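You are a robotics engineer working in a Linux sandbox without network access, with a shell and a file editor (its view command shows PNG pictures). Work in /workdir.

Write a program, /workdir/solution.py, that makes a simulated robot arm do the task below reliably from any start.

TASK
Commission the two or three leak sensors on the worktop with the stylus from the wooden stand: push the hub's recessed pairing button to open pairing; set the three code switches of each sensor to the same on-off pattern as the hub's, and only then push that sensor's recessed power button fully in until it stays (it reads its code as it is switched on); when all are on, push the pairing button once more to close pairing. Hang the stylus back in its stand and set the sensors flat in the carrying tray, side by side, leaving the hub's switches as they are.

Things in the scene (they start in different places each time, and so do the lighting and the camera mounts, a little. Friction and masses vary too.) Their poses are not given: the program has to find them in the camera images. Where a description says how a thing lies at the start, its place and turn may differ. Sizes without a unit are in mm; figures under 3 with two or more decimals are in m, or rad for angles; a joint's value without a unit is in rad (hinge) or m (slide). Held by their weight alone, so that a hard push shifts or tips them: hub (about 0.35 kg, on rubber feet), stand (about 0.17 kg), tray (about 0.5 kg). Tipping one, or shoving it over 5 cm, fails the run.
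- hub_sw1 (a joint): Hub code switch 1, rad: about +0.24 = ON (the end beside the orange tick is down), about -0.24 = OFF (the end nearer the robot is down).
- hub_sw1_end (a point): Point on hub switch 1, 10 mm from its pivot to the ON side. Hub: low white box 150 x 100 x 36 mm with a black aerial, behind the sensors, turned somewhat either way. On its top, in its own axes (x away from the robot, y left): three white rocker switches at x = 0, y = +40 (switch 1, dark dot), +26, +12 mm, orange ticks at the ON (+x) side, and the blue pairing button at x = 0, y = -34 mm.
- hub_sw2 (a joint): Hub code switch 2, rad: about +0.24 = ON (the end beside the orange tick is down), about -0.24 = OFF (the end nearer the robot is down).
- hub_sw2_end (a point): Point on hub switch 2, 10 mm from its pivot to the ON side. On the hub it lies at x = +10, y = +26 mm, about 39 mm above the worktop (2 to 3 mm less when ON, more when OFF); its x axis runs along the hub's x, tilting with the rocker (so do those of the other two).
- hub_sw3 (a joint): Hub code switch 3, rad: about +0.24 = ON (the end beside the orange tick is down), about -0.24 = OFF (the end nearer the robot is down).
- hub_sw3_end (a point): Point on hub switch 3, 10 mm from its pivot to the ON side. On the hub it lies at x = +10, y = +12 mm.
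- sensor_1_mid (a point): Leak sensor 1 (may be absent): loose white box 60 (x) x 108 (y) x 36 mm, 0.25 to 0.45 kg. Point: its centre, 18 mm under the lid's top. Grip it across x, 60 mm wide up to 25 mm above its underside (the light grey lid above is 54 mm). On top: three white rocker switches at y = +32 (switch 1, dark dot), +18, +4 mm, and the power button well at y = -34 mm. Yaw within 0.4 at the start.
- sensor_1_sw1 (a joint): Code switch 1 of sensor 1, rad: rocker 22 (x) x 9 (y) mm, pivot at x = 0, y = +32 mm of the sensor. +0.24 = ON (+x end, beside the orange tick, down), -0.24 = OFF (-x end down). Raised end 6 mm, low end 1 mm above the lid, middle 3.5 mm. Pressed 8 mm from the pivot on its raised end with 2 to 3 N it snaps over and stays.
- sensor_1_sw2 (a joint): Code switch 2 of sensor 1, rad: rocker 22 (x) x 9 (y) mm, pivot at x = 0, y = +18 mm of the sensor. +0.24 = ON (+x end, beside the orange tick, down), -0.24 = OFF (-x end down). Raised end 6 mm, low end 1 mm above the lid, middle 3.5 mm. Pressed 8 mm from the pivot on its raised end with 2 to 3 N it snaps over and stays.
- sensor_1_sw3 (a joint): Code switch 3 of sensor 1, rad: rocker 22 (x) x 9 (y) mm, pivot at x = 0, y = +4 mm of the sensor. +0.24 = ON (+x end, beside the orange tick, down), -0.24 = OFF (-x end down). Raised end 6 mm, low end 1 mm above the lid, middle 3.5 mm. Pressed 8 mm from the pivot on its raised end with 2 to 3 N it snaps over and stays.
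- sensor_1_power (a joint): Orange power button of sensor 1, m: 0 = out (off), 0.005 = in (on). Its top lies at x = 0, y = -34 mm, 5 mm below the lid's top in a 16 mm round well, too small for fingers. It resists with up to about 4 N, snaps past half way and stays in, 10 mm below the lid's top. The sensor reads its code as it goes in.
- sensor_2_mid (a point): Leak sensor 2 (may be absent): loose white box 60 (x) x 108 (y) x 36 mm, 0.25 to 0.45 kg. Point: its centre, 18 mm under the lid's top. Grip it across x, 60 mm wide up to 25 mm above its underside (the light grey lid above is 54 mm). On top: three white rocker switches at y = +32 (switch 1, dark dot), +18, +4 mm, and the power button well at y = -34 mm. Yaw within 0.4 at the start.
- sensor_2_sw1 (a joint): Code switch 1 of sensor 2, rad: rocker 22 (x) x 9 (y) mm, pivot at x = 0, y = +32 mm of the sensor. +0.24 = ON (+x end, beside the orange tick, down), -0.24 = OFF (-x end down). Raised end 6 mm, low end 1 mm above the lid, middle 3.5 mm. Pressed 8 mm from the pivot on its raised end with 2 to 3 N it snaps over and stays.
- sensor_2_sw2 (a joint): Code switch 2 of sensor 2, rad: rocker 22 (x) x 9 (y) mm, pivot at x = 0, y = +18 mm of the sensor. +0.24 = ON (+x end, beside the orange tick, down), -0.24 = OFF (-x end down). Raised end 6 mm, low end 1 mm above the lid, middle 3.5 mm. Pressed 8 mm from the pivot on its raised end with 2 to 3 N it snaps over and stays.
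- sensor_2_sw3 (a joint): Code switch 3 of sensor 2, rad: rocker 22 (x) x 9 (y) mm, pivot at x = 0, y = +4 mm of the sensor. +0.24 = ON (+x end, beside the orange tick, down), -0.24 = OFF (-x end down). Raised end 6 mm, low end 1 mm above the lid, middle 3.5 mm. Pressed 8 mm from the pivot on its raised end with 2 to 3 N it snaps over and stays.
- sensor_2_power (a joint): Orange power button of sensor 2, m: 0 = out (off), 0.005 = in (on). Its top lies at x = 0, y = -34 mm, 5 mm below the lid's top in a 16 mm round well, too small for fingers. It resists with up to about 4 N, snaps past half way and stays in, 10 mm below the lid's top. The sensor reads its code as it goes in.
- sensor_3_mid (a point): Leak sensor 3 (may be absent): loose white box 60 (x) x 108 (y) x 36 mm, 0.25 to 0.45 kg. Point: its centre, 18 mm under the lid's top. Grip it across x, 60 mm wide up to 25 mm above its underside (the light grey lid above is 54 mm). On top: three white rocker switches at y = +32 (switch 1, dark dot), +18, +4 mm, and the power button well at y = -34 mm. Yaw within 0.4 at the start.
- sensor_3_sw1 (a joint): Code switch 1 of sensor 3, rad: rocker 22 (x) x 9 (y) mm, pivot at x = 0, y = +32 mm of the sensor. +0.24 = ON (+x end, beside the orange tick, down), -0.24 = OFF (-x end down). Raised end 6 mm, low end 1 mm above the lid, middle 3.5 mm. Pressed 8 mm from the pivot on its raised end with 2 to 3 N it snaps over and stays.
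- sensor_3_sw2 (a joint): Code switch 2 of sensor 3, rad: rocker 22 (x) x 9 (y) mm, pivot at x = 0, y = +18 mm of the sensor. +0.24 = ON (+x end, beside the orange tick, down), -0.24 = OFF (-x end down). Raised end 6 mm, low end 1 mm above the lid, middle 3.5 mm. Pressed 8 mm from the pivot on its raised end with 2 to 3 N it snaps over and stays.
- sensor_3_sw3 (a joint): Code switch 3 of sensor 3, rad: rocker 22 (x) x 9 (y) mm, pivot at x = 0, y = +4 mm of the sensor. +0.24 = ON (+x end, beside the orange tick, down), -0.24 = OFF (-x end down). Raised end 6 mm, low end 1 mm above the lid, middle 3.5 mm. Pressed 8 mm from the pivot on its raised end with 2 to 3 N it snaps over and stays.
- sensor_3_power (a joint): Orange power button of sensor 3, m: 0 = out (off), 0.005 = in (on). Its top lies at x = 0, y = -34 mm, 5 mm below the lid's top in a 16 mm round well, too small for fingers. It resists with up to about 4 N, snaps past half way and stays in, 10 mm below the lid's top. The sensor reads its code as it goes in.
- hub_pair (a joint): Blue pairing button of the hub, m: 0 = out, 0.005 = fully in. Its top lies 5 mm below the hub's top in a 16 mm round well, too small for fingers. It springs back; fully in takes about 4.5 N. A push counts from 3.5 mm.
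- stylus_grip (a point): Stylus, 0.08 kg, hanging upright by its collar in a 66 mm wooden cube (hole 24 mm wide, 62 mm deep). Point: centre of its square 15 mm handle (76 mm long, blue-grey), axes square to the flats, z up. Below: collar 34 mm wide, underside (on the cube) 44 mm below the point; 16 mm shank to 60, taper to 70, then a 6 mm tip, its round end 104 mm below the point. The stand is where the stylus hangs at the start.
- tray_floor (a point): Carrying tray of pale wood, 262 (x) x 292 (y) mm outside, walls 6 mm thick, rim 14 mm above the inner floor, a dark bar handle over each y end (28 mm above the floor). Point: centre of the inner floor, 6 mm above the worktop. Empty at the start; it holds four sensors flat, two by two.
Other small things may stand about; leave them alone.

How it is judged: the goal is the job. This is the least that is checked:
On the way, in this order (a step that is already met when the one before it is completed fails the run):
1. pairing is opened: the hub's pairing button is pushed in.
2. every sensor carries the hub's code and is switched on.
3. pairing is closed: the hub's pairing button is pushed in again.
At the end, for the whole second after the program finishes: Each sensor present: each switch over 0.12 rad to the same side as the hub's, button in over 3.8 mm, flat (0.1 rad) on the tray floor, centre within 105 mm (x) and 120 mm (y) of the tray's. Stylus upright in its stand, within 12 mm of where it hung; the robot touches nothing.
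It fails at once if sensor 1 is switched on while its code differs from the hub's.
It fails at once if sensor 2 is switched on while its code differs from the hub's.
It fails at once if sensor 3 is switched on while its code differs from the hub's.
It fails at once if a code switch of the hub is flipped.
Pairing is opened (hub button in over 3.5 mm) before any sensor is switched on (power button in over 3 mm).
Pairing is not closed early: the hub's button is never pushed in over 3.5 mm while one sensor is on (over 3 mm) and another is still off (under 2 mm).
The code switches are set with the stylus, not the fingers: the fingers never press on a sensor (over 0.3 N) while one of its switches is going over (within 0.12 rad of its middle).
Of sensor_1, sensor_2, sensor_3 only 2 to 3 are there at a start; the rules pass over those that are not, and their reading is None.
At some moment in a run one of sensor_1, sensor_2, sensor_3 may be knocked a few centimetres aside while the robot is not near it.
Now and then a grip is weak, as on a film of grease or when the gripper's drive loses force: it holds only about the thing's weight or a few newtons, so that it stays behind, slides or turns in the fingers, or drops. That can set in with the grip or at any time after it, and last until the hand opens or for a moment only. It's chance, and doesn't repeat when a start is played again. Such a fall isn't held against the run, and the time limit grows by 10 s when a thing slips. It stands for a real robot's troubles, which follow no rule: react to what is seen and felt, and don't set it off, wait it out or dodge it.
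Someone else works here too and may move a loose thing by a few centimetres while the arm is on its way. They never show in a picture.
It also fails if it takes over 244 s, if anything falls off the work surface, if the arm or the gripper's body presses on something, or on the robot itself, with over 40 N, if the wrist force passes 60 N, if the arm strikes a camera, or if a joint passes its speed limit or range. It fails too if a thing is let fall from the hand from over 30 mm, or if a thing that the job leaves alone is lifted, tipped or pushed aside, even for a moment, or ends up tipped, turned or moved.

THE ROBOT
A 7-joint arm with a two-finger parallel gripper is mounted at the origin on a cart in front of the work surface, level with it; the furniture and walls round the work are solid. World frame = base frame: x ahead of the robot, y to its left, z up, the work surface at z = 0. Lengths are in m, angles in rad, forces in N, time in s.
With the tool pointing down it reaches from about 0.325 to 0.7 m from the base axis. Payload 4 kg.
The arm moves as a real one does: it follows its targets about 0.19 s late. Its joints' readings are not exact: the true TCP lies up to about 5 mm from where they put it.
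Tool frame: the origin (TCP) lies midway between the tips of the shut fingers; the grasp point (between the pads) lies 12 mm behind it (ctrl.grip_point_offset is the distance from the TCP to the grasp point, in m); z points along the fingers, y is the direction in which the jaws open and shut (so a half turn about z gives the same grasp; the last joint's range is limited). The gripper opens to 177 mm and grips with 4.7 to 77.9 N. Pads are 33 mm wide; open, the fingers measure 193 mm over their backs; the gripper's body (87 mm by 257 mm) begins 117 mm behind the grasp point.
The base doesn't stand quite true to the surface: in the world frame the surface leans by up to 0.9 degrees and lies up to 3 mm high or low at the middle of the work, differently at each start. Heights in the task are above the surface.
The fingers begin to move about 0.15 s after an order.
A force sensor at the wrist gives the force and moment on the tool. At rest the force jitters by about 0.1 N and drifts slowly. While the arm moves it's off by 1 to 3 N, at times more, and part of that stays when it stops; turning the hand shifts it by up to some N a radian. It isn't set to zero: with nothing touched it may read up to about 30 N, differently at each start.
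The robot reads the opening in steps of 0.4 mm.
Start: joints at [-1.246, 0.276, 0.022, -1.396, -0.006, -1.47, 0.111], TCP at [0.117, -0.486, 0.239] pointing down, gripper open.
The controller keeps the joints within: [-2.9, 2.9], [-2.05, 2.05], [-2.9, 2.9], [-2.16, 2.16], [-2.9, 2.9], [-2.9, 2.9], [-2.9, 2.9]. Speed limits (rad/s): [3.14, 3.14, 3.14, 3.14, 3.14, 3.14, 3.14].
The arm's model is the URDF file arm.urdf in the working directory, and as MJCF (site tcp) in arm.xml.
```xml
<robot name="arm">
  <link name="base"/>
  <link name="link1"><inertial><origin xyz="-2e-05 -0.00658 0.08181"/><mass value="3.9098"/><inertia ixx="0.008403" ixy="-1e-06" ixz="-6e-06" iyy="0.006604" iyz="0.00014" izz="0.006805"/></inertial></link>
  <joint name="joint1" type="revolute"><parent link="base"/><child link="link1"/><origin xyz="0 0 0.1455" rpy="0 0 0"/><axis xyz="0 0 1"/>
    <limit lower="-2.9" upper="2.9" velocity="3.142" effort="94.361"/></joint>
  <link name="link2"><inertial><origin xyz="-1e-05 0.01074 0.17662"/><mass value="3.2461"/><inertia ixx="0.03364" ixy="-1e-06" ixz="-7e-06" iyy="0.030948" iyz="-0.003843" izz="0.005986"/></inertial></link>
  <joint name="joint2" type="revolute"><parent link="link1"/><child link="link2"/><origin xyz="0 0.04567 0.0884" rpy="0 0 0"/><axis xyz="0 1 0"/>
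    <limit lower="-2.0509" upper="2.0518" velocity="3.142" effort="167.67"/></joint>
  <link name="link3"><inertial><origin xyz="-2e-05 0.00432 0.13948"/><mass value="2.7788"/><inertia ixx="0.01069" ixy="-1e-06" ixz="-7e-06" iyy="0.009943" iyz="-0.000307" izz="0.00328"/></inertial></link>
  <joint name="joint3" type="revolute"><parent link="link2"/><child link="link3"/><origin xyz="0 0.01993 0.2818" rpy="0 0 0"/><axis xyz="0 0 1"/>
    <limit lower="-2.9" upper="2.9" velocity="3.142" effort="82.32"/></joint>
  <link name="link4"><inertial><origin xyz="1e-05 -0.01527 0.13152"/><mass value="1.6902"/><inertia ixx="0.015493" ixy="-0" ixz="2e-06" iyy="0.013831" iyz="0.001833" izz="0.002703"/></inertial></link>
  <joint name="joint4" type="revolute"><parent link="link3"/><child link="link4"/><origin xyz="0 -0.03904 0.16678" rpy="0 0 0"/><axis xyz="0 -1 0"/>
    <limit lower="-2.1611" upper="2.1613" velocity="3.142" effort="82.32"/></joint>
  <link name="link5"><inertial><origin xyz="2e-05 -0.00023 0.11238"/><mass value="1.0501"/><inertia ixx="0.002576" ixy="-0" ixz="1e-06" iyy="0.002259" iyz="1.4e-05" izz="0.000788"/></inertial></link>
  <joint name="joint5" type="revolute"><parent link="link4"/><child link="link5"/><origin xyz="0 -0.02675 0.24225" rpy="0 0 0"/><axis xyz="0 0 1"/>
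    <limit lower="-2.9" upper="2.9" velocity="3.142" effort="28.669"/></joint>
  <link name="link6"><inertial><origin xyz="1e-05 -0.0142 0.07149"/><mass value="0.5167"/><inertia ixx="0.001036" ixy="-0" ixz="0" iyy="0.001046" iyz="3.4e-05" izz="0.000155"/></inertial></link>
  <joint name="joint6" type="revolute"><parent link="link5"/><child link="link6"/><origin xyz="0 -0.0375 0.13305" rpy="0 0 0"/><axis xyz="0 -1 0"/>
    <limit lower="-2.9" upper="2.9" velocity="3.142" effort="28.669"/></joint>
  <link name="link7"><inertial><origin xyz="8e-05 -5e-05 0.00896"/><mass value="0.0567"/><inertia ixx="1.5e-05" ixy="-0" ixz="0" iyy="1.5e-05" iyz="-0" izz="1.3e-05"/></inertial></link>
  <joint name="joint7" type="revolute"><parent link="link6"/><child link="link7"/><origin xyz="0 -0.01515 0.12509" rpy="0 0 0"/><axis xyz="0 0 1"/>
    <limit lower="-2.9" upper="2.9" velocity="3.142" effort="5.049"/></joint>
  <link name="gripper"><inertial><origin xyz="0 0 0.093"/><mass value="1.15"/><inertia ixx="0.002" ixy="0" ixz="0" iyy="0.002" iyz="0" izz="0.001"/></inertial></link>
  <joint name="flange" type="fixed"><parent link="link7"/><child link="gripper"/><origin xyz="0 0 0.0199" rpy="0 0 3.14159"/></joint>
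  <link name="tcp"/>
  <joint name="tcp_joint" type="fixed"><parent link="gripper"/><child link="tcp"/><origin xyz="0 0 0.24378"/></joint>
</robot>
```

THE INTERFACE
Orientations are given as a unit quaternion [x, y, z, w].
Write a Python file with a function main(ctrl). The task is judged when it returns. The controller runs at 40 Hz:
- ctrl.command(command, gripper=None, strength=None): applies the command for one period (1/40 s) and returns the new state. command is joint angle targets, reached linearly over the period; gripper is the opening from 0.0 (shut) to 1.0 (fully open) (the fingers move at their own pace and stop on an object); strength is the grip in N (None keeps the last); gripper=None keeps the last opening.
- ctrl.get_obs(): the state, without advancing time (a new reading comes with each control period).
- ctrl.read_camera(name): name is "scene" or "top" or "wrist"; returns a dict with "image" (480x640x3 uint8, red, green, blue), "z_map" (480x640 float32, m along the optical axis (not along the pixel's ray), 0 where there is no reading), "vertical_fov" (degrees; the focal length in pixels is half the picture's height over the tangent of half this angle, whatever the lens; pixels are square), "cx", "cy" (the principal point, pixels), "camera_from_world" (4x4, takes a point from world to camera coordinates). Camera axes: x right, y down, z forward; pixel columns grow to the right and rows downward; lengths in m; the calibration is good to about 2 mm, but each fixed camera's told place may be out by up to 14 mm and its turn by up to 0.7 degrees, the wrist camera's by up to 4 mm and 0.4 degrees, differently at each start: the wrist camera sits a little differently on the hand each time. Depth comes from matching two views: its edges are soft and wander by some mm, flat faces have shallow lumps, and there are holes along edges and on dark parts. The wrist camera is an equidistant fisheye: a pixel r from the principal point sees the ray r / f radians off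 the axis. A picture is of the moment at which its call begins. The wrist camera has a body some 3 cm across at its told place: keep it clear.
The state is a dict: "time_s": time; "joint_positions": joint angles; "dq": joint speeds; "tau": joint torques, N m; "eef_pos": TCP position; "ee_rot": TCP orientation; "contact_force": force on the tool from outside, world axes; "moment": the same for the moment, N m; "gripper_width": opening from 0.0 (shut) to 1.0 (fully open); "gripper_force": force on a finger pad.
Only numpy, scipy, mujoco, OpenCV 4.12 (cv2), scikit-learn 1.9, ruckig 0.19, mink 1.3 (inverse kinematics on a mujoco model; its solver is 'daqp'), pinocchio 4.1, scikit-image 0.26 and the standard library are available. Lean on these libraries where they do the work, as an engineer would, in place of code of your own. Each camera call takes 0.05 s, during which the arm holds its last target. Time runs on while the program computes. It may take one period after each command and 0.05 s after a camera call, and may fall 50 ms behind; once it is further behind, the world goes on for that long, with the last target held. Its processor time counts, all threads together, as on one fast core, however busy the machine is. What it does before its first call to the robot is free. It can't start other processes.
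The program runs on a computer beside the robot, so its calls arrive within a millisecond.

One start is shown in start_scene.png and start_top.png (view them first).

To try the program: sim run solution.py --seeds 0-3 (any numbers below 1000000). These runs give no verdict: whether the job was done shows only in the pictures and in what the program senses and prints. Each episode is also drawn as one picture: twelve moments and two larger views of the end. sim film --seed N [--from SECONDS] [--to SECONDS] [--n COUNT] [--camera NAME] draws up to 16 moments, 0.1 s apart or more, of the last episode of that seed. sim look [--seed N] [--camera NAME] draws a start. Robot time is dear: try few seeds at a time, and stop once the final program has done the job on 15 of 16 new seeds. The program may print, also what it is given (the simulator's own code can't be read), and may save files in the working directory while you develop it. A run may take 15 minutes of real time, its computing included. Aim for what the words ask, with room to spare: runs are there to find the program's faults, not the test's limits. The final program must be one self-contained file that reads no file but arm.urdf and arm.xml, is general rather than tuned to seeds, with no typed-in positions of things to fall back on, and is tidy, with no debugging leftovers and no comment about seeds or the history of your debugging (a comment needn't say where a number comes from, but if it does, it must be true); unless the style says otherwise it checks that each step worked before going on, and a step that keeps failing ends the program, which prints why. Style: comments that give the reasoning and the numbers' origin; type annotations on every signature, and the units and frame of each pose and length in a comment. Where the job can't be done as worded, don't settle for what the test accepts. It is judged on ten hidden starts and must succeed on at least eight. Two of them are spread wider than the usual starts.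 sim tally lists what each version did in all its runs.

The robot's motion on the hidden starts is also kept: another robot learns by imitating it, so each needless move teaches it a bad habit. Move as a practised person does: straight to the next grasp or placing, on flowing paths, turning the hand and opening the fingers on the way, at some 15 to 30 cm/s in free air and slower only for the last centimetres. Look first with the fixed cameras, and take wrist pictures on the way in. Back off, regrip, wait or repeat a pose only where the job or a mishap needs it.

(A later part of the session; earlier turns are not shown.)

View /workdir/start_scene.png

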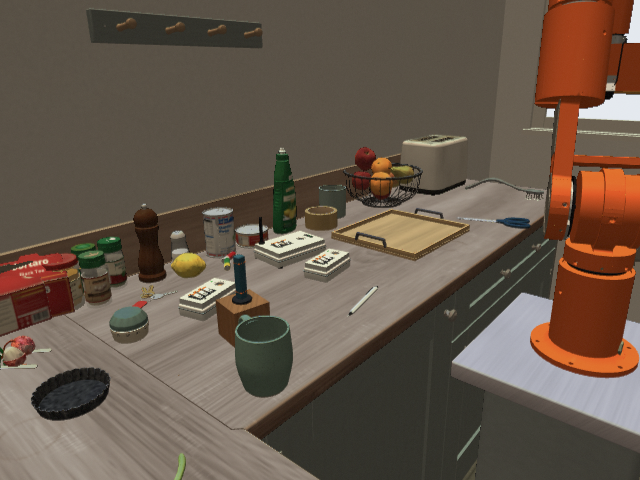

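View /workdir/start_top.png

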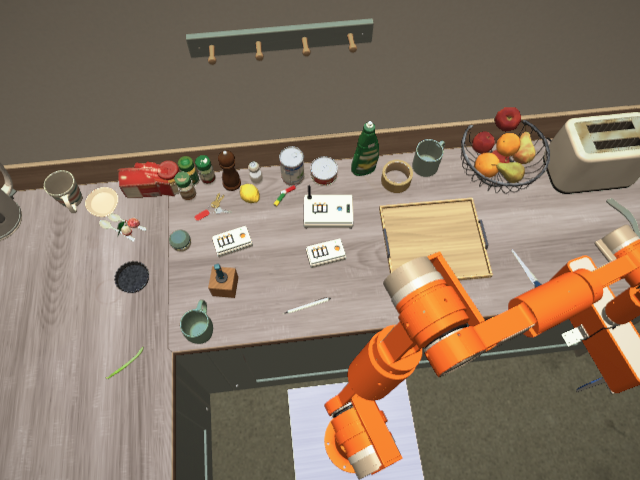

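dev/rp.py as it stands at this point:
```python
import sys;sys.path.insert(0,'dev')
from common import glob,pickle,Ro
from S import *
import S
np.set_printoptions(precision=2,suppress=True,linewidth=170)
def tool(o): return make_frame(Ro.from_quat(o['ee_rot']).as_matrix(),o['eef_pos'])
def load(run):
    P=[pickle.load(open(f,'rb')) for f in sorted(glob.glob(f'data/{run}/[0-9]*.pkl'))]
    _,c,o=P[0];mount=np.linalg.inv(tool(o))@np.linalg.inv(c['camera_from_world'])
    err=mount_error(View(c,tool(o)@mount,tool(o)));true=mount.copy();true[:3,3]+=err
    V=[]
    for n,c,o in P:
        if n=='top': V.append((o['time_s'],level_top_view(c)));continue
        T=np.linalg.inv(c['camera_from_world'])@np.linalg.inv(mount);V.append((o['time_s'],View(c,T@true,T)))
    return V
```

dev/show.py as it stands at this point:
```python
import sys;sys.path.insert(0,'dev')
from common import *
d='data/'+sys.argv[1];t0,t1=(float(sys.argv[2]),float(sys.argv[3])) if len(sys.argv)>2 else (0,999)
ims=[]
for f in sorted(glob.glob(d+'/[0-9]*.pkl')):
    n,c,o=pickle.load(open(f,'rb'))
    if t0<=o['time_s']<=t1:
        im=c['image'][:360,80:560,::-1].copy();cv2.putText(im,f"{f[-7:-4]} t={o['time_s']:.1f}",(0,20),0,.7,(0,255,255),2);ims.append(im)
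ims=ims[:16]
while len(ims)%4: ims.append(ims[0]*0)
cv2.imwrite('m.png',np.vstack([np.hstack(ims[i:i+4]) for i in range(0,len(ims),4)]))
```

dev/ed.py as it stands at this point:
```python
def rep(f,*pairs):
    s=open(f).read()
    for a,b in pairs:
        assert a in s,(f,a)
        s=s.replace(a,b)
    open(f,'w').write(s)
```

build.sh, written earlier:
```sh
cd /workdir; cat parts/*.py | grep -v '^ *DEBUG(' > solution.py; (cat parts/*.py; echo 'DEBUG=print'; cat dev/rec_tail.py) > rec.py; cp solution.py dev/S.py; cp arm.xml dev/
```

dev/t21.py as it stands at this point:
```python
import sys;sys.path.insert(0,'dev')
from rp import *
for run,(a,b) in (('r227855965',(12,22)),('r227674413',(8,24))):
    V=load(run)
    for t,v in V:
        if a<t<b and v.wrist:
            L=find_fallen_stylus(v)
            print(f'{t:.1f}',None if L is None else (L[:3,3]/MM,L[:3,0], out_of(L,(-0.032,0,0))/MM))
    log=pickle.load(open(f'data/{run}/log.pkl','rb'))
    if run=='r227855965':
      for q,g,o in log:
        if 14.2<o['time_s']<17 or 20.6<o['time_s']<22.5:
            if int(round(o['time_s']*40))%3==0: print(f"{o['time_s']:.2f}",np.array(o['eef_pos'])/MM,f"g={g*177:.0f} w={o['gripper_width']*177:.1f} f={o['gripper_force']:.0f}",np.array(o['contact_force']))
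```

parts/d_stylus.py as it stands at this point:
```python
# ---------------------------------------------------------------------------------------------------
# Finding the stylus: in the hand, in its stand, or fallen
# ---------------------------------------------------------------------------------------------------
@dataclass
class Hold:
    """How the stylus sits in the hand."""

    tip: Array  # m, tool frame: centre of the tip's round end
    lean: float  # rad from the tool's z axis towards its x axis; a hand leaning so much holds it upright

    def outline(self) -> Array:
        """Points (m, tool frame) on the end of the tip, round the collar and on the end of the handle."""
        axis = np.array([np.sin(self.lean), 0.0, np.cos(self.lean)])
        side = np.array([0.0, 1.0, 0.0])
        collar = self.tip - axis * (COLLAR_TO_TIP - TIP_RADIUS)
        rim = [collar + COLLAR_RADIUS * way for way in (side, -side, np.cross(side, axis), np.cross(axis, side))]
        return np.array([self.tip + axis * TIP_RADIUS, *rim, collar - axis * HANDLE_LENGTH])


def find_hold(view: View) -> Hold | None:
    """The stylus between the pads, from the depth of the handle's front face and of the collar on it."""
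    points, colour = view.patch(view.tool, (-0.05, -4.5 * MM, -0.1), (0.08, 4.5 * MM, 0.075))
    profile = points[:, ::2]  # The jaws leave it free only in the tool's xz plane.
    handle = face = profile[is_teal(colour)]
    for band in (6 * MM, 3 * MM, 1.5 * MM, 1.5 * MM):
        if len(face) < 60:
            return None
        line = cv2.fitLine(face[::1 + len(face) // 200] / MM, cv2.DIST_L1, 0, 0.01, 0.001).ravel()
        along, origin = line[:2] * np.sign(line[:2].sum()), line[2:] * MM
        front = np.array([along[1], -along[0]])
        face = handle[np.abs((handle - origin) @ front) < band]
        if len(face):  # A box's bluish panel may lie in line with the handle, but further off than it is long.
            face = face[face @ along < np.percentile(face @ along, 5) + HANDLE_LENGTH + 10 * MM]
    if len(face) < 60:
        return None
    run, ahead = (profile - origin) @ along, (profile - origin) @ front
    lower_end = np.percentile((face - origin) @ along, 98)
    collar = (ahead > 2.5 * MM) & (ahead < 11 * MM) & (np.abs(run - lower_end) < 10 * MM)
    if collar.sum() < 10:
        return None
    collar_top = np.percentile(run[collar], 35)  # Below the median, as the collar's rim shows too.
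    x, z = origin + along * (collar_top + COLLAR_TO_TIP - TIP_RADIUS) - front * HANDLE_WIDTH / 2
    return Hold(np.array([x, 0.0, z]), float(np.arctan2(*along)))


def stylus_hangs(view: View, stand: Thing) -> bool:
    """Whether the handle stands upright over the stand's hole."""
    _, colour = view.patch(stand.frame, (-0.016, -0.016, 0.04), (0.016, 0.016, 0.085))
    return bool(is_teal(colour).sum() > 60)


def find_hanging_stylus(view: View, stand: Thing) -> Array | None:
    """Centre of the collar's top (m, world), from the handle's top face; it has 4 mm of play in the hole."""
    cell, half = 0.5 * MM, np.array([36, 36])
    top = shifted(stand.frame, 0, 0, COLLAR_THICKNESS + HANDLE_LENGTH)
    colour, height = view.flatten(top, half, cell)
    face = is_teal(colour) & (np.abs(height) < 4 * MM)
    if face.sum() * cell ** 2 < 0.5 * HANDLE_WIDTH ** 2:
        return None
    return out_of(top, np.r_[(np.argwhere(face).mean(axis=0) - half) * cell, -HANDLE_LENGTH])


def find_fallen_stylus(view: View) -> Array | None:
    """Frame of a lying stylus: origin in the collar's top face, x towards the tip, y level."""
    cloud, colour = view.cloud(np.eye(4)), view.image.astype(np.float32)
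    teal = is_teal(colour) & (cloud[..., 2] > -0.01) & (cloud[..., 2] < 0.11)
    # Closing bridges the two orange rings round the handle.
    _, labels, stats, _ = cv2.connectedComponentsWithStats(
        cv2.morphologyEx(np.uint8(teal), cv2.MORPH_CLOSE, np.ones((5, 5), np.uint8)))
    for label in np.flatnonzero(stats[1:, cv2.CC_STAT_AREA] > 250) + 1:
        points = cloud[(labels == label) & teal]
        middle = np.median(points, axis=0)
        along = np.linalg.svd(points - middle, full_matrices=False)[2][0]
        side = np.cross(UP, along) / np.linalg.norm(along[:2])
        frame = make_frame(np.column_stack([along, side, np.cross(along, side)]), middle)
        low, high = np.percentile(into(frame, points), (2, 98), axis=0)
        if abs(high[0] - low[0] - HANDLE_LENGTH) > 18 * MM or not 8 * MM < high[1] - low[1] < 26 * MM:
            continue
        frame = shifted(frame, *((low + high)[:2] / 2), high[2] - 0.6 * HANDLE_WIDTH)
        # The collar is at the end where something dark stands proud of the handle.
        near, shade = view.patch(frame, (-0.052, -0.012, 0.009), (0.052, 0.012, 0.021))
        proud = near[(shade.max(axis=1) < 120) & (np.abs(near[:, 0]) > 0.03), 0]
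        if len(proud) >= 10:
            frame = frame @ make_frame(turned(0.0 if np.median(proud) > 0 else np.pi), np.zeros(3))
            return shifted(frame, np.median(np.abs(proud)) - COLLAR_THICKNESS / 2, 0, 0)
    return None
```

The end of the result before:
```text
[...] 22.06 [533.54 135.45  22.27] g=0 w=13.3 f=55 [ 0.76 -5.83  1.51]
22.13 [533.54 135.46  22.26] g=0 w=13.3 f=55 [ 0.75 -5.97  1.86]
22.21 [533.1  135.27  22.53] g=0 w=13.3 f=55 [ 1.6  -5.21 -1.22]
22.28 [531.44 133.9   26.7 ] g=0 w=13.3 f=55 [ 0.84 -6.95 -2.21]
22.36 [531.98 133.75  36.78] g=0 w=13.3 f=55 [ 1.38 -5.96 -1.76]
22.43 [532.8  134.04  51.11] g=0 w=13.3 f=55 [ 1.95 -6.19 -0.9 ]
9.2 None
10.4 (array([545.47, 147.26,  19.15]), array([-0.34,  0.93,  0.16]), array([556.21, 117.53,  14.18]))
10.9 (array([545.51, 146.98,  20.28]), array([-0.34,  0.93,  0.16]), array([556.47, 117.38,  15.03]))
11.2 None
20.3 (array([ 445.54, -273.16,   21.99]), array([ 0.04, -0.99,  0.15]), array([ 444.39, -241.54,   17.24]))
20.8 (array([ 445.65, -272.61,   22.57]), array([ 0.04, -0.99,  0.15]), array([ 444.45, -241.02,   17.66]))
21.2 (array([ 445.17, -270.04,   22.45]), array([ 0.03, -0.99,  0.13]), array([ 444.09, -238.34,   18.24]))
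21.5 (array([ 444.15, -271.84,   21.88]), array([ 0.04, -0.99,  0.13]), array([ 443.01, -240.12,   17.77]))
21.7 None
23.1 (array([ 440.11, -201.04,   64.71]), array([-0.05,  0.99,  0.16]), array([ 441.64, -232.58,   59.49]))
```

```bash
cd /workdir && cat > dev/t22.py <<'E'
import sys;sys.path.insert(0,'dev')
from rp import *
for run,(a,b) in (('r227855965',(12,21)),('r227674413',(8,22))):
    V=load(run)
    for t,v in V:
        if a<t<b and v.wrist:
            L=find_fallen_stylus(v)
            if L is None: continue
            c=out_of(L,(-0.032,0,0))
            p,col=v.patch(make_frame(np.eye(3),c*(1,1,0)),(-.04,-.04,-.015),(.04,.04,.012))
            p2,col=v.patch(L,(-.045,-.015,-.02),(-.02,.015,.03));p2=p2[is_teal(col)]
            print(f'{t:.1f} table {np.median(p[:,2])/MM:.1f} axis above {(c[2]-np.median(p[:,2]))/MM:.1f} collar {(L[2,3]-np.median(p[:,2]))/MM:.1f} slope {L[2,0]:.2f}', np.percentile(p2[:,1],(2,98))/MM,np.percentile(p2[:,2],(2,50,98))/MM)
E
python dev/t22.py; python dev/show.py r227855965 21.6 29
```

View /workdir/m.png

```text
12.6 table 0.9 axis above 18.4 collar 22.4 slope 0.13 [-8.69  8.8 ] [-6.97  2.03  5.18]
13.1 table 0.9 axis above 18.6 collar 22.4 slope 0.12 [-8.61  8.53] [-8.11  1.98  4.97]
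13.8 table 0.1 axis above 20.3 collar 22.9 slope 0.08 [-8.64  8.49] [-10.26  -0.16   2.84]
14.1 table -0.1 axis above 20.7 collar 23.2 slope 0.08 [-8.79  8.74] [-10.26  -0.69   2.3 ]
18.2 table 1.6 axis above 17.5 collar 22.6 slope 0.16 [-6.62  7.79] [-4.27  2.65  3.87]
18.8 table 1.4 axis above 17.4 collar 22.4 slope 0.16 [-7.15  6.69] [-4.45  2.53  3.85]
19.2 table 0.8 axis above 18.5 collar 22.8 slope 0.13 [-7.08  7.04] [-7.48  1.33  2.34]
19.5 table 0.1 axis above 18.6 collar 22.7 slope 0.13 [-6.93  7.24] [-12.64   1.19   2.15]
19.8 table -0.0 axis above 19.0 collar 22.7 slope 0.12 [-6.82  6.73] [-9.92  0.82  1.65]
20.0 table 0.0 axis above 19.8 collar 23.1 slope 0.10 [-6.87  6.86] [-6.86 -0.02  0.85]
20.1 table 0.1 axis above 19.9 collar 22.8 slope 0.09 [-7.29  7.01] [-8.15 -0.17  0.6 ]
20.3 table 0.1 axis above 19.8 collar 23.2 slope 0.11 [-7.43  7.15] [-6.6   0.04  0.77]
20.5 table 0.2 axis above 19.7 collar 23.0 slope 0.10 [-7.52  7.18] [-10.77   0.03   0.77]
10.4 table -1.8 axis above 16.0 collar 21.0 slope 0.16 [-7.51  7.17] [-3.67  3.95  4.7 ]
10.9 table -1.6 axis above 16.6 collar 21.8 slope 0.16 [-6.9   7.41] [-5.76  3.19  4.09]
20.3 table 0.4 axis above 16.9 collar 21.6 slope 0.15 [-6.21  7.49] [-8.71  3.51  4.65]
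20.8 table 0.4 axis above 17.2 collar 22.2 slope 0.15 [-6.27  6.91] [-4.92  3.05  4.09]
21.2 table 0.1 axis above 18.1 collar 22.3 slope 0.13 [-6.45  7.23] [-7.17  1.45  2.58]
21.5 table -0.7 axis above 18.4 collar 22.5 slope 0.13 [-5.59  7.39] [-2.83  1.85  2.89]
```

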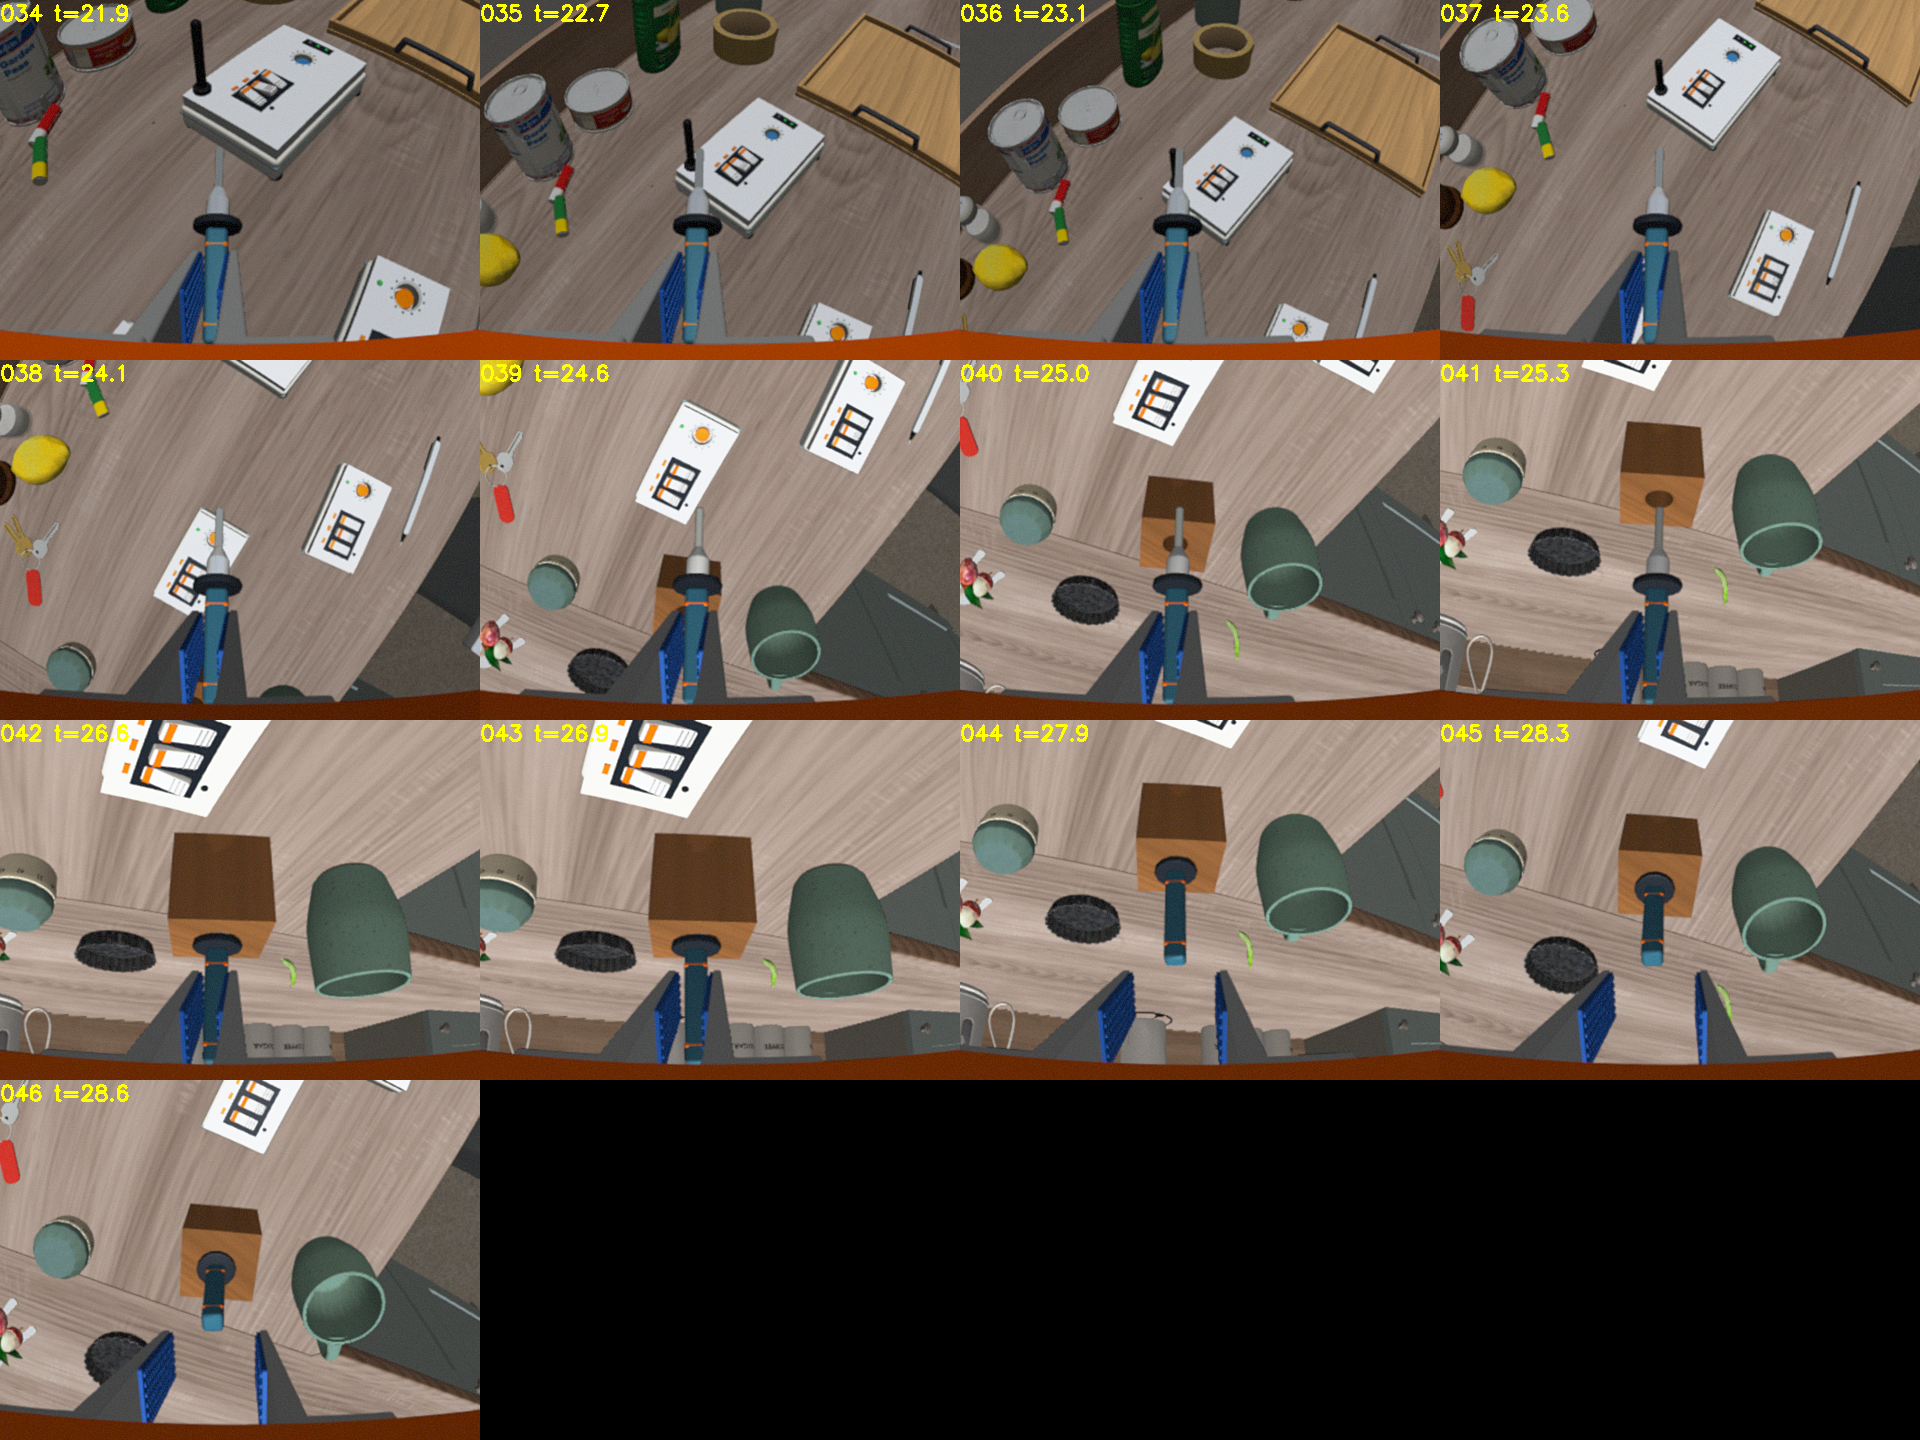

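```bash
cd /workdir && python - <<'E'
import sys;sys.path.insert(0,'dev')
from ed import rep
rep('parts/d_stylus.py',
("""        points = cloud[(labels == label) & teal]
        middle = np.median(points, axis=0)
        along = np.linalg.svd(points - middle, full_matrices=False)[2][0]
""","""        points = cloud[(labels == label) & teal]
        middle = np.median(points, axis=0)
        # The collar is bluish too and would tilt the line, so only the handle's middle part gives it.
        inner = points[np.linalg.norm(points - middle, axis=1) < 28 * MM]
        if len(inner) < 100:
            continue
        along = np.linalg.svd(inner - inner.mean(axis=0), full_matrices=False)[2][0]
"""),
("frame = shifted(frame, *((low + high)[:2] / 2), high[2] - 0.6 * HANDLE_WIDTH)","frame = shifted(frame, *((low + high)[:2] / 2), -HANDLE_WIDTH / 2)"),
("(-0.052, -0.012, 0.009), (0.052, 0.012, 0.021)","(-0.052, -0.012, 0.013), (0.052, 0.012, 0.025)"))
E
sh build.sh; python dev/t22.py
cat > dev/t23.py <<'E'
import sys;sys.path.insert(0,'dev')
from rp import *
V=load(sys.argv[1]);sc=Scene(V[1][1]);print([(t.kind.name,t.place) for t in sc.things])
for t,v in V[2:]:
    if not v.wrist: continue
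    for k,th in enumerate(sc.things):
        c,r=v.project(th.frame,np.zeros((1,3)))[0]
        if not(0<c<640 and 0<r<370): continue
        p,y=th.place.copy(),th.yaw
        if sc.see(v,th) and (np.linalg.norm(th.place-p)>4*MM or abs(th.yaw-y)>.035): print(f'{t:.1f} {k} {th.kind.name} px=({c:.0f},{r:.0f}) dist={np.linalg.norm(v.camera[:3,3]-p):.2f}',(th.place-p)/MM,f'{th.yaw-y:.3f}')
E
for r in r227359764 r227364097; do python dev/t23.py $r; done
```

```text
12.6 table 0.9 axis above 12.9 collar 15.2 slope 0.07 [-8.77  8.6 ] [-1.61  7.6  10.23]
13.1 table 0.8 axis above 12.8 collar 15.7 slope 0.09 [-8.59  8.57] [-2.09  7.74 10.61]
13.5 table 0.3 axis above 13.3 collar 15.2 slope 0.06 [-9.26  6.72] [-2.51  7.48 23.11]
13.8 table 0.1 axis above 12.6 collar 14.6 slope 0.06 [-8.63  8.5 ] [-2.52  7.6  10.46]
14.1 table -0.1 axis above 12.8 collar 14.8 slope 0.06 [-8.8   8.73] [-2.33  7.21 10.12]
18.2 table 1.6 axis above 12.1 collar 15.6 slope 0.11 [-6.32  8.29] [0.66 8.15 8.95]
18.8 table 1.4 axis above 12.1 collar 15.9 slope 0.12 [-7.05  6.81] [0.74 7.86 8.78]
19.2 table 0.8 axis above 11.9 collar 15.3 slope 0.11 [-7.03  7.07] [-0.67  7.92  8.75]
19.5 table 0.1 axis above 11.7 collar 14.8 slope 0.10 [-6.93  7.18] [-5.46  8.02  8.94]
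19.8 table -0.0 axis above 11.8 collar 15.1 slope 0.10 [-6.81  6.73] [-2.53  7.93  8.81]
20.0 table 0.0 axis above 12.1 collar 15.1 slope 0.09 [-7.02  6.81] [1.05 7.71 8.57]
20.1 table 0.1 axis above 12.0 collar 15.2 slope 0.10 [-7.31  7.01] [-0.32  7.81  8.49]
20.3 table 0.1 axis above 12.0 collar 15.2 slope 0.10 [-7.6   6.85] [1.25 7.68 8.42]
20.5 table 0.2 axis above 11.8 collar 14.9 slope 0.10 [-7.56  7.15] [-2.28  7.82  8.61]
10.4 table -1.8 axis above 11.6 collar 15.7 slope 0.13 [-7.36  7.18] [0.86 8.29 8.96]
10.9 table -1.6 axis above 11.3 collar 15.5 slope 0.13 [-6.84  7.44] [-0.55  8.42  9.32]
11.2 table -0.8 axis above 12.0 collar 17.2 slope 0.16 [-6.76  7.35] [1.53 7.85 8.68]
20.3 table 0.3 axis above 12.5 collar 16.2 slope 0.11 [-5.89  7.88] [-4.54  7.99  8.92]
20.8 table 0.4 axis above 12.3 collar 16.1 slope 0.12 [-6.15  7.02] [-0.23  7.93  8.96]
21.2 table 0.1 axis above 11.9 collar 15.3 slope 0.11 [-6.37  7.31] [-0.57  7.81  8.76]
21.5 table -0.7 axis above 12.5 collar 16.1 slope 0.11 [-5.43  7.67] [3.25 7.83 8.72]
21.7 table -1.0 axis above 12.6 collar 16.0 slope 0.11 [-6.45  6.47] [3.53 7.73 8.5 ]
[('hub', array([ 0.59, -0.01,  0.04])), ('stand', array([0.47, 0.38, 0.07])), ('tray', array([ 0.5 , -0.32,  0.02])), ('sensor', array([0.41, 0.21, 0.04])), ('sensor', array([0.56, 0.27, 0.04])), ('sensor', array([0.46, 0.07, 0.04]))]
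2.6 0 hub px=(202,299) dist=0.50 [6.   5.88 2.77] 0.007
2.6 2 tray px=(259,43) dist=0.44 [5.8  6.77 0.9 ] 0.038
2.6 5 sensor px=(297,350) dist=0.52 [-3.76  3.09  2.68] 0.289
3.1 5 sensor px=(339,274) dist=0.46 [10.05  2.8  -0.05] -0.266
3.6 3 sensor px=(399,276) dist=0.48 [6.41 7.1  2.95] -0.003
3.6 4 sensor px=(292,324) dist=0.51 [5.38 7.04 3.36] -0.000
4.5 1 stand px=(358,257) dist=0.41 [6.66 6.39 4.15] -0.002
17.1 3 sensor px=(292,192) dist=0.30 [-6.43 -2.78 -0.06] 0.070
20.9 5 sensor px=(296,190) dist=0.30 [-5.3  -0.94 -0.02] 0.066
28.3 4 sensor px=(244,198) dist=0.37 [10.12 42.89 -0.99] -0.001
44.2 2 tray px=(381,173) dist=0.22 [  0.32 -39.     0.08] -0.005
45.6 2 tray px=(366,31) dist=0.34 [ 0.35 40.76 -0.38] 0.009
52.1 2 tray px=(211,177) dist=0.22 [  0.13 -31.4    0.11] -0.004
[('hub', array([ 0.68, -0.02,  0.04])), ('stand', array([0.46, 0.32, 0.07])), ('tray', array([ 0.44, -0.26,  0.02])), ('sensor', array([0.48, 0.2 , 0.04])), ('sensor', array([0.51, 0.03, 0.04])), ('sensor', array([0.62, 0.15, 0.04]))]
2.4 0 hub px=(100,271) dist=0.56 [ 4.99 11.93 -0.65] 0.000
2.4 2 tray px=(310,144) dist=0.43 [ 4.22  4.53 -6.13] 0.047
3.4 3 sensor px=(274,311) dist=0.50 [1.83 8.9  0.43] 0.025
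3.4 4 sensor px=(293,192) dist=0.43 [ 4.61  8.55 -2.2 ] 0.021
3.4 5 sensor px=(183,249) dist=0.49 [ 1.75 11.58  0.63] 0.013
4.3 1 stand px=(300,270) dist=0.42 [-1.6   8.11  2.44] 0.014
14.3 3 sensor px=(302,188) dist=0.30 [-5.66 -0.85 -0.05] 0.047
19.8 5 sensor px=(300,186) dist=0.30 [-6.49 -0.26 -0.21] 0.064
25.0 4 sensor px=(307,188) dist=0.31 [-5.62  0.92 -0.04] 0.055
25.3 3 sensor px=(395,328) dist=0.42 [ 2.09 -1.54 -0.13] -0.067
27.6 3 sensor px=(469,327) dist=0.45 [-2.05  0.89 -0.72] 0.049
34.6 5 sensor px=(194,278) dist=0.37 [-5.08 -0.7  -0.39] 0.125
41.7 5 sensor px=(288,299) dist=0.28 [ 2.78 -0.27 -0.68] -0.112
46.2 2 tray px=(381,168) dist=0.23 [  2.57 -44.27   0.16] 0.003
47.4 2 tray px=(368,60) dist=0.29 [-2.4  43.39 -0.09] 0.002
52.8 2 tray px=(216,169) dist=0.23 [  3.29 -47.56   0.16] -0.003
```

```bash
cd /workdir && cat > dev/t24.py <<'E'
import sys;sys.path.insert(0,'dev')
from rp import *
log=pickle.load(open(f'data/{sys.argv[1]}/log.pkl','rb'));a,b=map(float,sys.argv[2:4])
import mujoco
d=mujoco.MjData(ARM_MODEL)
for q,g,o in log:
    if a<o['time_s']<b:
        d.qpos[:]=q;mujoco.mj_kinematics(ARM_MODEL,d)
        print(f"{o['time_s']:.2f}",d.site('tcp').xpos/MM,np.array(o['eef_pos'])/MM,np.array(o['contact_force']))
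E
python dev/t24.py r227364097 12.9 14.5; python dev/show.py r227364097 45.5 47.5
```

View /workdir/m.png

```text
12.93 [493.77 223.57 138.13] [485.02 234.53 131.66] [ 1.84 -7.85 -1.85]
12.96 [494.71 222.24 136.65] [486.27 233.36 133.31] [ 2.24 -8.84 -1.79]
12.98 [495.4  221.26 135.02] [487.38 232.2  134.63] [ 1.49 -8.18 -1.52]
13.01 [495.84 220.63 133.36] [488.45 231.03 135.59] [ 1.44 -7.73 -1.64]
13.03 [496.17 220.16 130.39] [489.59 229.52 136.28] [ 1.74 -7.91 -2.16]
13.11 [496.2  220.15 128.54] [493.01 224.92 136.75] [ 2.78 -8.06 -1.45]
13.13 [496.22 220.2  128.01] [493.39 223.56 135.86] [ 2.16 -8.11 -2.32]
13.16 [496.23 220.21 127.52] [493.63 222.41 134.92] [ 1.43 -8.27 -3.11]
13.18 [496.23 220.21 126.97] [494.27 221.56 134.2 ] [ 1.71 -8.52 -2.62]
13.21 [496.23 220.21 126.3 ] [495.18 220.87 133.56] [ 1.94 -8.23 -2.68]
13.23 [496.23 220.21 125.51] [496.1  220.28 132.95] [ 1.71 -8.2  -2.52]
13.26 [496.23 220.21 124.76] [496.96 219.79 132.38] [ 1.73 -8.13 -2.58]
13.28 [496.23 220.21 124.21] [497.73 219.29 131.76] [ 2.58 -8.22 -2.09]
13.31 [496.23 220.21 123.82] [498.14 219.07 131.02] [ 2.52 -8.42 -2.14]
13.33 [496.23 220.21 123.47] [498.16 219.17 130.19] [ 2.55 -8.04 -1.84]
13.36 [496.23 220.21 123.12] [497.99 219.3  129.25] [ 2.12 -8.14 -2.13]
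13.38 [496.23 220.21 122.77] [497.75 219.45 128.34] [ 1.84 -8.29 -2.2 ]
13.41 [496.23 220.21 122.42] [497.51 219.63 127.49] [ 1.91 -8.26 -2.11]
13.43 [496.23 220.21 122.07] [497.28 219.86 126.72] [ 2.02 -8.37 -1.98]
13.46 [496.23 220.21 121.72] [497.05 220.15 126.02] [ 2.14 -8.31 -1.87]
13.48 [496.23 220.21 121.37] [496.81 220.49 125.38] [ 2.04 -8.25 -2.24]
13.51 [496.23 220.21 121.02] [496.56 220.89 124.8 ] [ 2.03 -8.59 -2.02]
13.53 [496.23 220.21 120.67] [496.29 221.34 124.25] [ 2.03 -8.54 -2.01]
13.56 [496.23 220.21 120.32] [496.03 222.14 123.92] [ 1.76 -8.37 -1.15]
13.58 [496.23 220.21 119.97] [496.   222.28 123.5 ] [ 2.01 -8.63 -1.18]
13.61 [496.23 220.21 119.62] [496.12 222.26 123.16] [ 1.99 -7.88 -0.35]
13.63 [496.23 220.21 119.27] [496.25 222.19 122.85] [ 1.69 -8.24 -0.13]
13.66 [496.23 220.21 118.92] [496.37 222.16 122.55] [ 2.07 -7.97  0.71]
13.68 [496.23 220.21 118.57] [496.49 222.11 122.25] [ 1.88 -8.01  1.16]
13.71 [496.23 220.21 118.22] [496.6  222.06 121.95] [ 1.75 -7.68  1.39]
13.73 [496.23 220.21 117.87] [496.7  221.9  121.55] [ 2.63 -8.39 -0.16]
13.76 [496.23 220.21 117.52] [496.69 221.63 120.98] [ 2.89 -8.43 -0.53]
13.78 [496.23 220.21 117.17] [496.64 221.39 120.43] [ 2.63 -8.21 -0.52]
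13.81 [496.23 220.21 116.82] [496.63 221.25 120.06] [ 1.94 -8.31  2.27]
13.83 [496.23 220.21 116.47] [496.84 221.15 119.93] [ 2.07 -8.23  3.11]
13.86 [496.23 220.21 116.12] [497.08 221.09 119.78] [ 2.04 -8.45  4.  ]
13.88 [496.23 220.21 115.77] [497.33 221.05 119.63] [ 1.94 -8.42  5.46]
13.96 [496.23 220.21 119.65] [498.04 221.03 119.26] [ 2.01 -8.75  8.09]
13.98 [496.23 220.21 119.78] [498.29 221.04 119.15] [ 1.9  -8.9   8.28]
14.01 [496.23 220.21 120.12] [498.63 221.03 119.06] [ 2.02 -8.62  6.48]
14.03 [496.23 220.21 120.8 ] [499.24 220.96 118.83] [ 2.89 -8.27 -0.34]
14.06 [496.23 220.21 121.91] [499.49 220.83 118.69] [ 3.36 -8.38 -0.26]
14.08 [496.23 220.21 123.47] [499.43 220.67 118.81] [ 2.99 -8.59 -0.64]
14.11 [496.23 220.21 125.38] [499.24 220.59 118.84] [ 3.32 -8.06  1.33]
14.13 [496.21 220.19 127.53] [498.89 220.53 118.77] [ 4.36 -7.9   1.03]
14.16 [496.07 220.1  129.81] [498.13 220.38 118.73] [ 3.58 -7.93  1.89]
14.18 [495.74 219.88 132.11] [497.18 220.19 118.75] [ 3.47 -7.38  0.49]
14.21 [495.13 219.45 134.32] [496.03 219.88 118.94] [ 3.28 -7.67 -1.39]
14.23 [494.14 218.78 136.33] [494.47 219.48 119.43] [ 4.25 -7.69 -2.56]
14.26 [492.81 217.87 138.04] [492.42 219.07 120.25] [-0.19 -8.43 -2.78]
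14.28 [491.23 216.78 139.3 ] [491.64 218.9  121.54] [ 1.37 -8.69 -3.85]
14.31 [489.49 215.59 139.98] [491.58 219.   123.45] [ 2.44 -8.07 -2.96]
14.33 [485.88 213.12 139.53] [491.6  219.14 125.7 ] [ 2.66 -7.76 -2.16]
14.41 [482.71 210.94 137.06] [490.65 217.88 132.23] [ 1.83 -8.53 -2.39]
14.43 [481.51 210.12 135.48] [490.43 217.39 134.39] [ 1.83 -8.58 -1.98]
14.46 [480.68 209.55 133.82] [490.53 217.02 136.35] [ 3.09 -7.84 -0.7 ]
14.48 [480.2  209.22 132.19] [490.02 216.37 137.56] [ 3.36 -7.8  -0.42]
```

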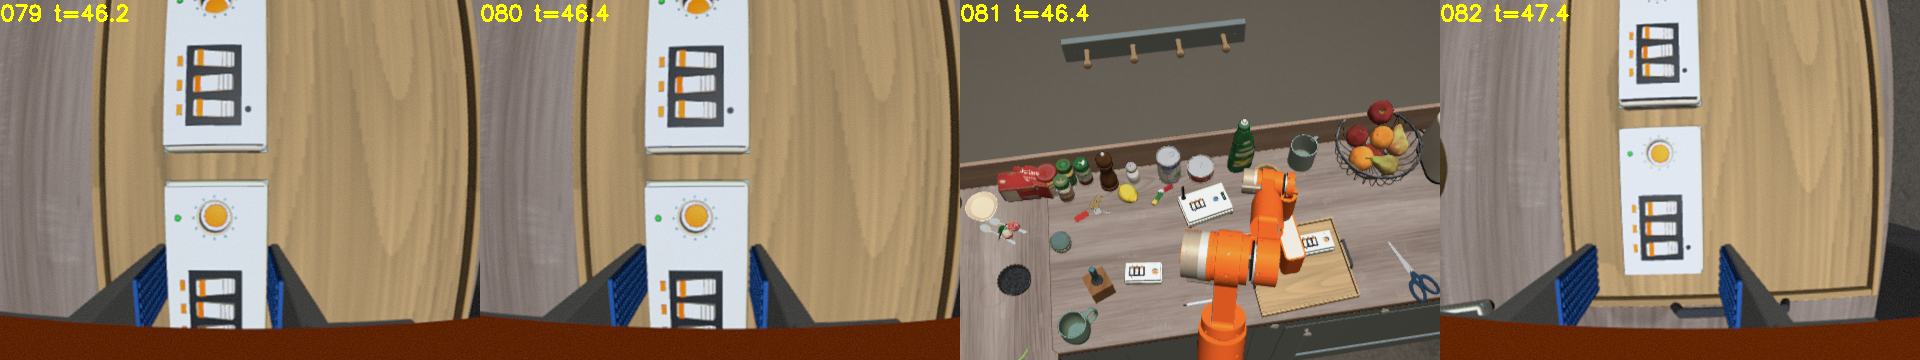

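```bash
cd /workdir && cat > dev/t25.py <<'E'
import sys;sys.path.insert(0,'dev')
from rp import *
log=pickle.load(open(f'data/{sys.argv[1]}/log.pkl','rb'));a,b=map(float,sys.argv[2:4])
q0=None
for q,g,o in log:
    if a<o['time_s']<b:
        if q0 is None:q0=q
        np.set_printoptions(precision=1,suppress=True,linewidth=170)
        print(f"{o['time_s']:.2f}",((q-q0)*1e3)[[0,1,3,5]],((o['joint_positions']-q0)*1e3)[[0,1,3,5]],np.array(o['tau'])[[1,3,5]])
# static model: error vs delayed target and velocity sign
T=np.array([o['time_s'] for _,_,o in log]);Q=np.array([q for q,_,_ in log]);A=np.array([o['joint_positions'] for _,_,o in log]);D=np.array([o['dq'] for _,_,o in log])
for j in range(7):
    best=None
    for lag in np.arange(.1,.26,.01):
        qd=np.interp(T-lag,T,Q[:,j]);v=(np.interp(T-lag+.025,T,Q[:,j])-np.interp(T-lag-.025,T,Q[:,j]))/.05
        acc=(np.interp(T-lag+.05,T,Q[:,j])-2*qd+np.interp(T-lag-.05,T,Q[:,j]))/.0025
        X=np.c_[np.tanh(v/.01),acc,np.ones(len(T))];c,*_=np.linalg.lstsq(X,A[:,j]-qd,rcond=None);r=np.std(X@c-A[:,j]+qd)
        if best is None or r<best[0]:best=(r,lag,c)
    print(j,f'rms {best[0]*1e3:.2f} lag {best[1]:.2f}',best[2]*1e3)
E
python dev/t25.py r227364097 13.7 14.5
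```

```text
13.71 [0. 0. 0. 0.] [ 2.1 -3.5  5.3 -6. ] [-14.1   7.2   1.2]
13.73 [-0.   0.4 -0.5  0.8] [ 1.9 -3.1  4.7 -4.9] [-14.2   7.4   1. ]
13.76 [-0.   0.8 -1.   1.7] [ 1.7 -2.6  3.9 -3.9] [-15.1   7.7   1. ]
13.78 [-0.1  1.1 -1.5  2.5] [ 1.4 -2.   3.2 -3. ] [-15.3   7.8   1. ]
13.81 [-0.1  1.5 -2.   3.3] [ 1.2 -1.6  2.6 -2.3] [-14.8   7.4   1.1]
13.83 [-0.1  1.9 -2.5  4.2] [ 1.  -1.5  2.4 -1.5] [-13.2   6.6   1. ]
13.86 [-0.1  2.3 -3.   5. ] [ 0.9 -1.3  2.2 -0.6] [-12.9   6.2   0.9]
13.88 [-0.2  2.7 -3.5  5.8] [ 0.7 -1.   1.9  0.4] [-12.5   5.9   0.9]
13.96 [ 0.  -1.6  2.1 -3.4] [ 0.3 -0.4  1.3  3.2] [-11.3   5.    0.7]
13.98 [ 0.  -1.7  2.2 -3.7] [ 0.2 -0.3  1.1  4.2] [-11.2   4.9   0.7]
14.01 [-0.  -2.1  2.7 -4.5] [ 0.1 -0.1  0.9  5.4] [-12.5   5.5   0.6]
14.03 [-0.  -2.8  3.7 -6.1] [0.1 0.2 0.3 7.8] [-14.8   7.3   0.2]
14.06 [ 0.  -4.   5.3 -8.8] [-0.1  0.5  0.3  8.4] [-17.2   7.7  -0.4]
14.08 [  0.   -5.7   7.6 -12.5] [-0.3  0.1  0.1  8.2] [-18.3   8.6  -0.9]
14.11 [  0.1  -7.7  10.4 -17. ] [-0.5  0.2  0.4  7.2] [-20.4   9.7  -1.1]
14.13 [  0.1 -10.1  13.5 -22.1] [-0.7  0.2  0.5  6.2] [-23.3  11.2  -1.6]
14.16 [  0.1 -12.7  16.5 -27.5] [-1.   0.1  0.6  3.9] [-26.2  12.2  -1.4]
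14.18 [ -0.1 -15.8  18.9 -32.9] [-1.  -0.   1.1  0.6] [-28.1  13.   -1.2]
14.21 [ -0.5 -19.5  20.4 -37.8] [-0.9 -0.4  1.8 -3.6] [-29.9  14.3  -0.8]
14.23 [ -1.1 -23.8  20.5 -42.2] [-0.9 -1.3  2.9 -9.7] [-30.9  15.1  -0.7]
14.26 [ -2.1 -28.5  19.1 -45.7] [ -0.9  -2.8   4.3 -17.6] [-30.7  15.9   0.4]
14.28 [ -3.2 -33.4  16.3 -48. ] [ -0.6  -4.8   5.7 -22.2] [-31.1  16.7   0. ]
14.31 [ -4.4 -38.1  12.1 -48.9] [ -0.3  -7.2   7.7 -25.9] [-31.4  15.6  -0.3]
14.33 [ -6.8 -45.9   0.7 -46.3] [ -0.  -10.4   9.7 -29.4] [-30.1  14.8  -0.4]
14.41 [ -8.9 -50.6 -12.5 -39.1] [ -1.6 -22.7  11.3 -38.6] [-27.9  10.3  -0.1]
14.43 [ -9.9 -51.7 -18.5 -34.7] [ -2.4 -27.   11.3 -40.9] [-27.    8.5  -0.1]
14.46 [-10.7 -51.9 -23.5 -30.4] [ -3.2 -31.1  10.9 -41.5] [-25.8   6.8  -0.5]
14.48 [-11.2 -51.3 -27.5 -26.2] [ -4.1 -35.    8.8 -41.5] [-24.9   6.5  -0.3]
0 rms 1.69 lag 0.18 [-1.4  1.1  0.2]
1 rms 2.15 lag 0.19 [-1.3  1.6 -0.6]
2 rms 1.23 lag 0.19 [-0.5  1.7 -0. ]
3 rms 2.90 lag 0.19 [-1.1  2.1 -0.3]
4 rms 1.64 lag 0.19 [-0.8  1.9  0.2]
5 rms 3.01 lag 0.19 [-0.5  2.5 -0.1]
6 rms 3.32 lag 0.18 [-0.3  1.3  0.2]
```

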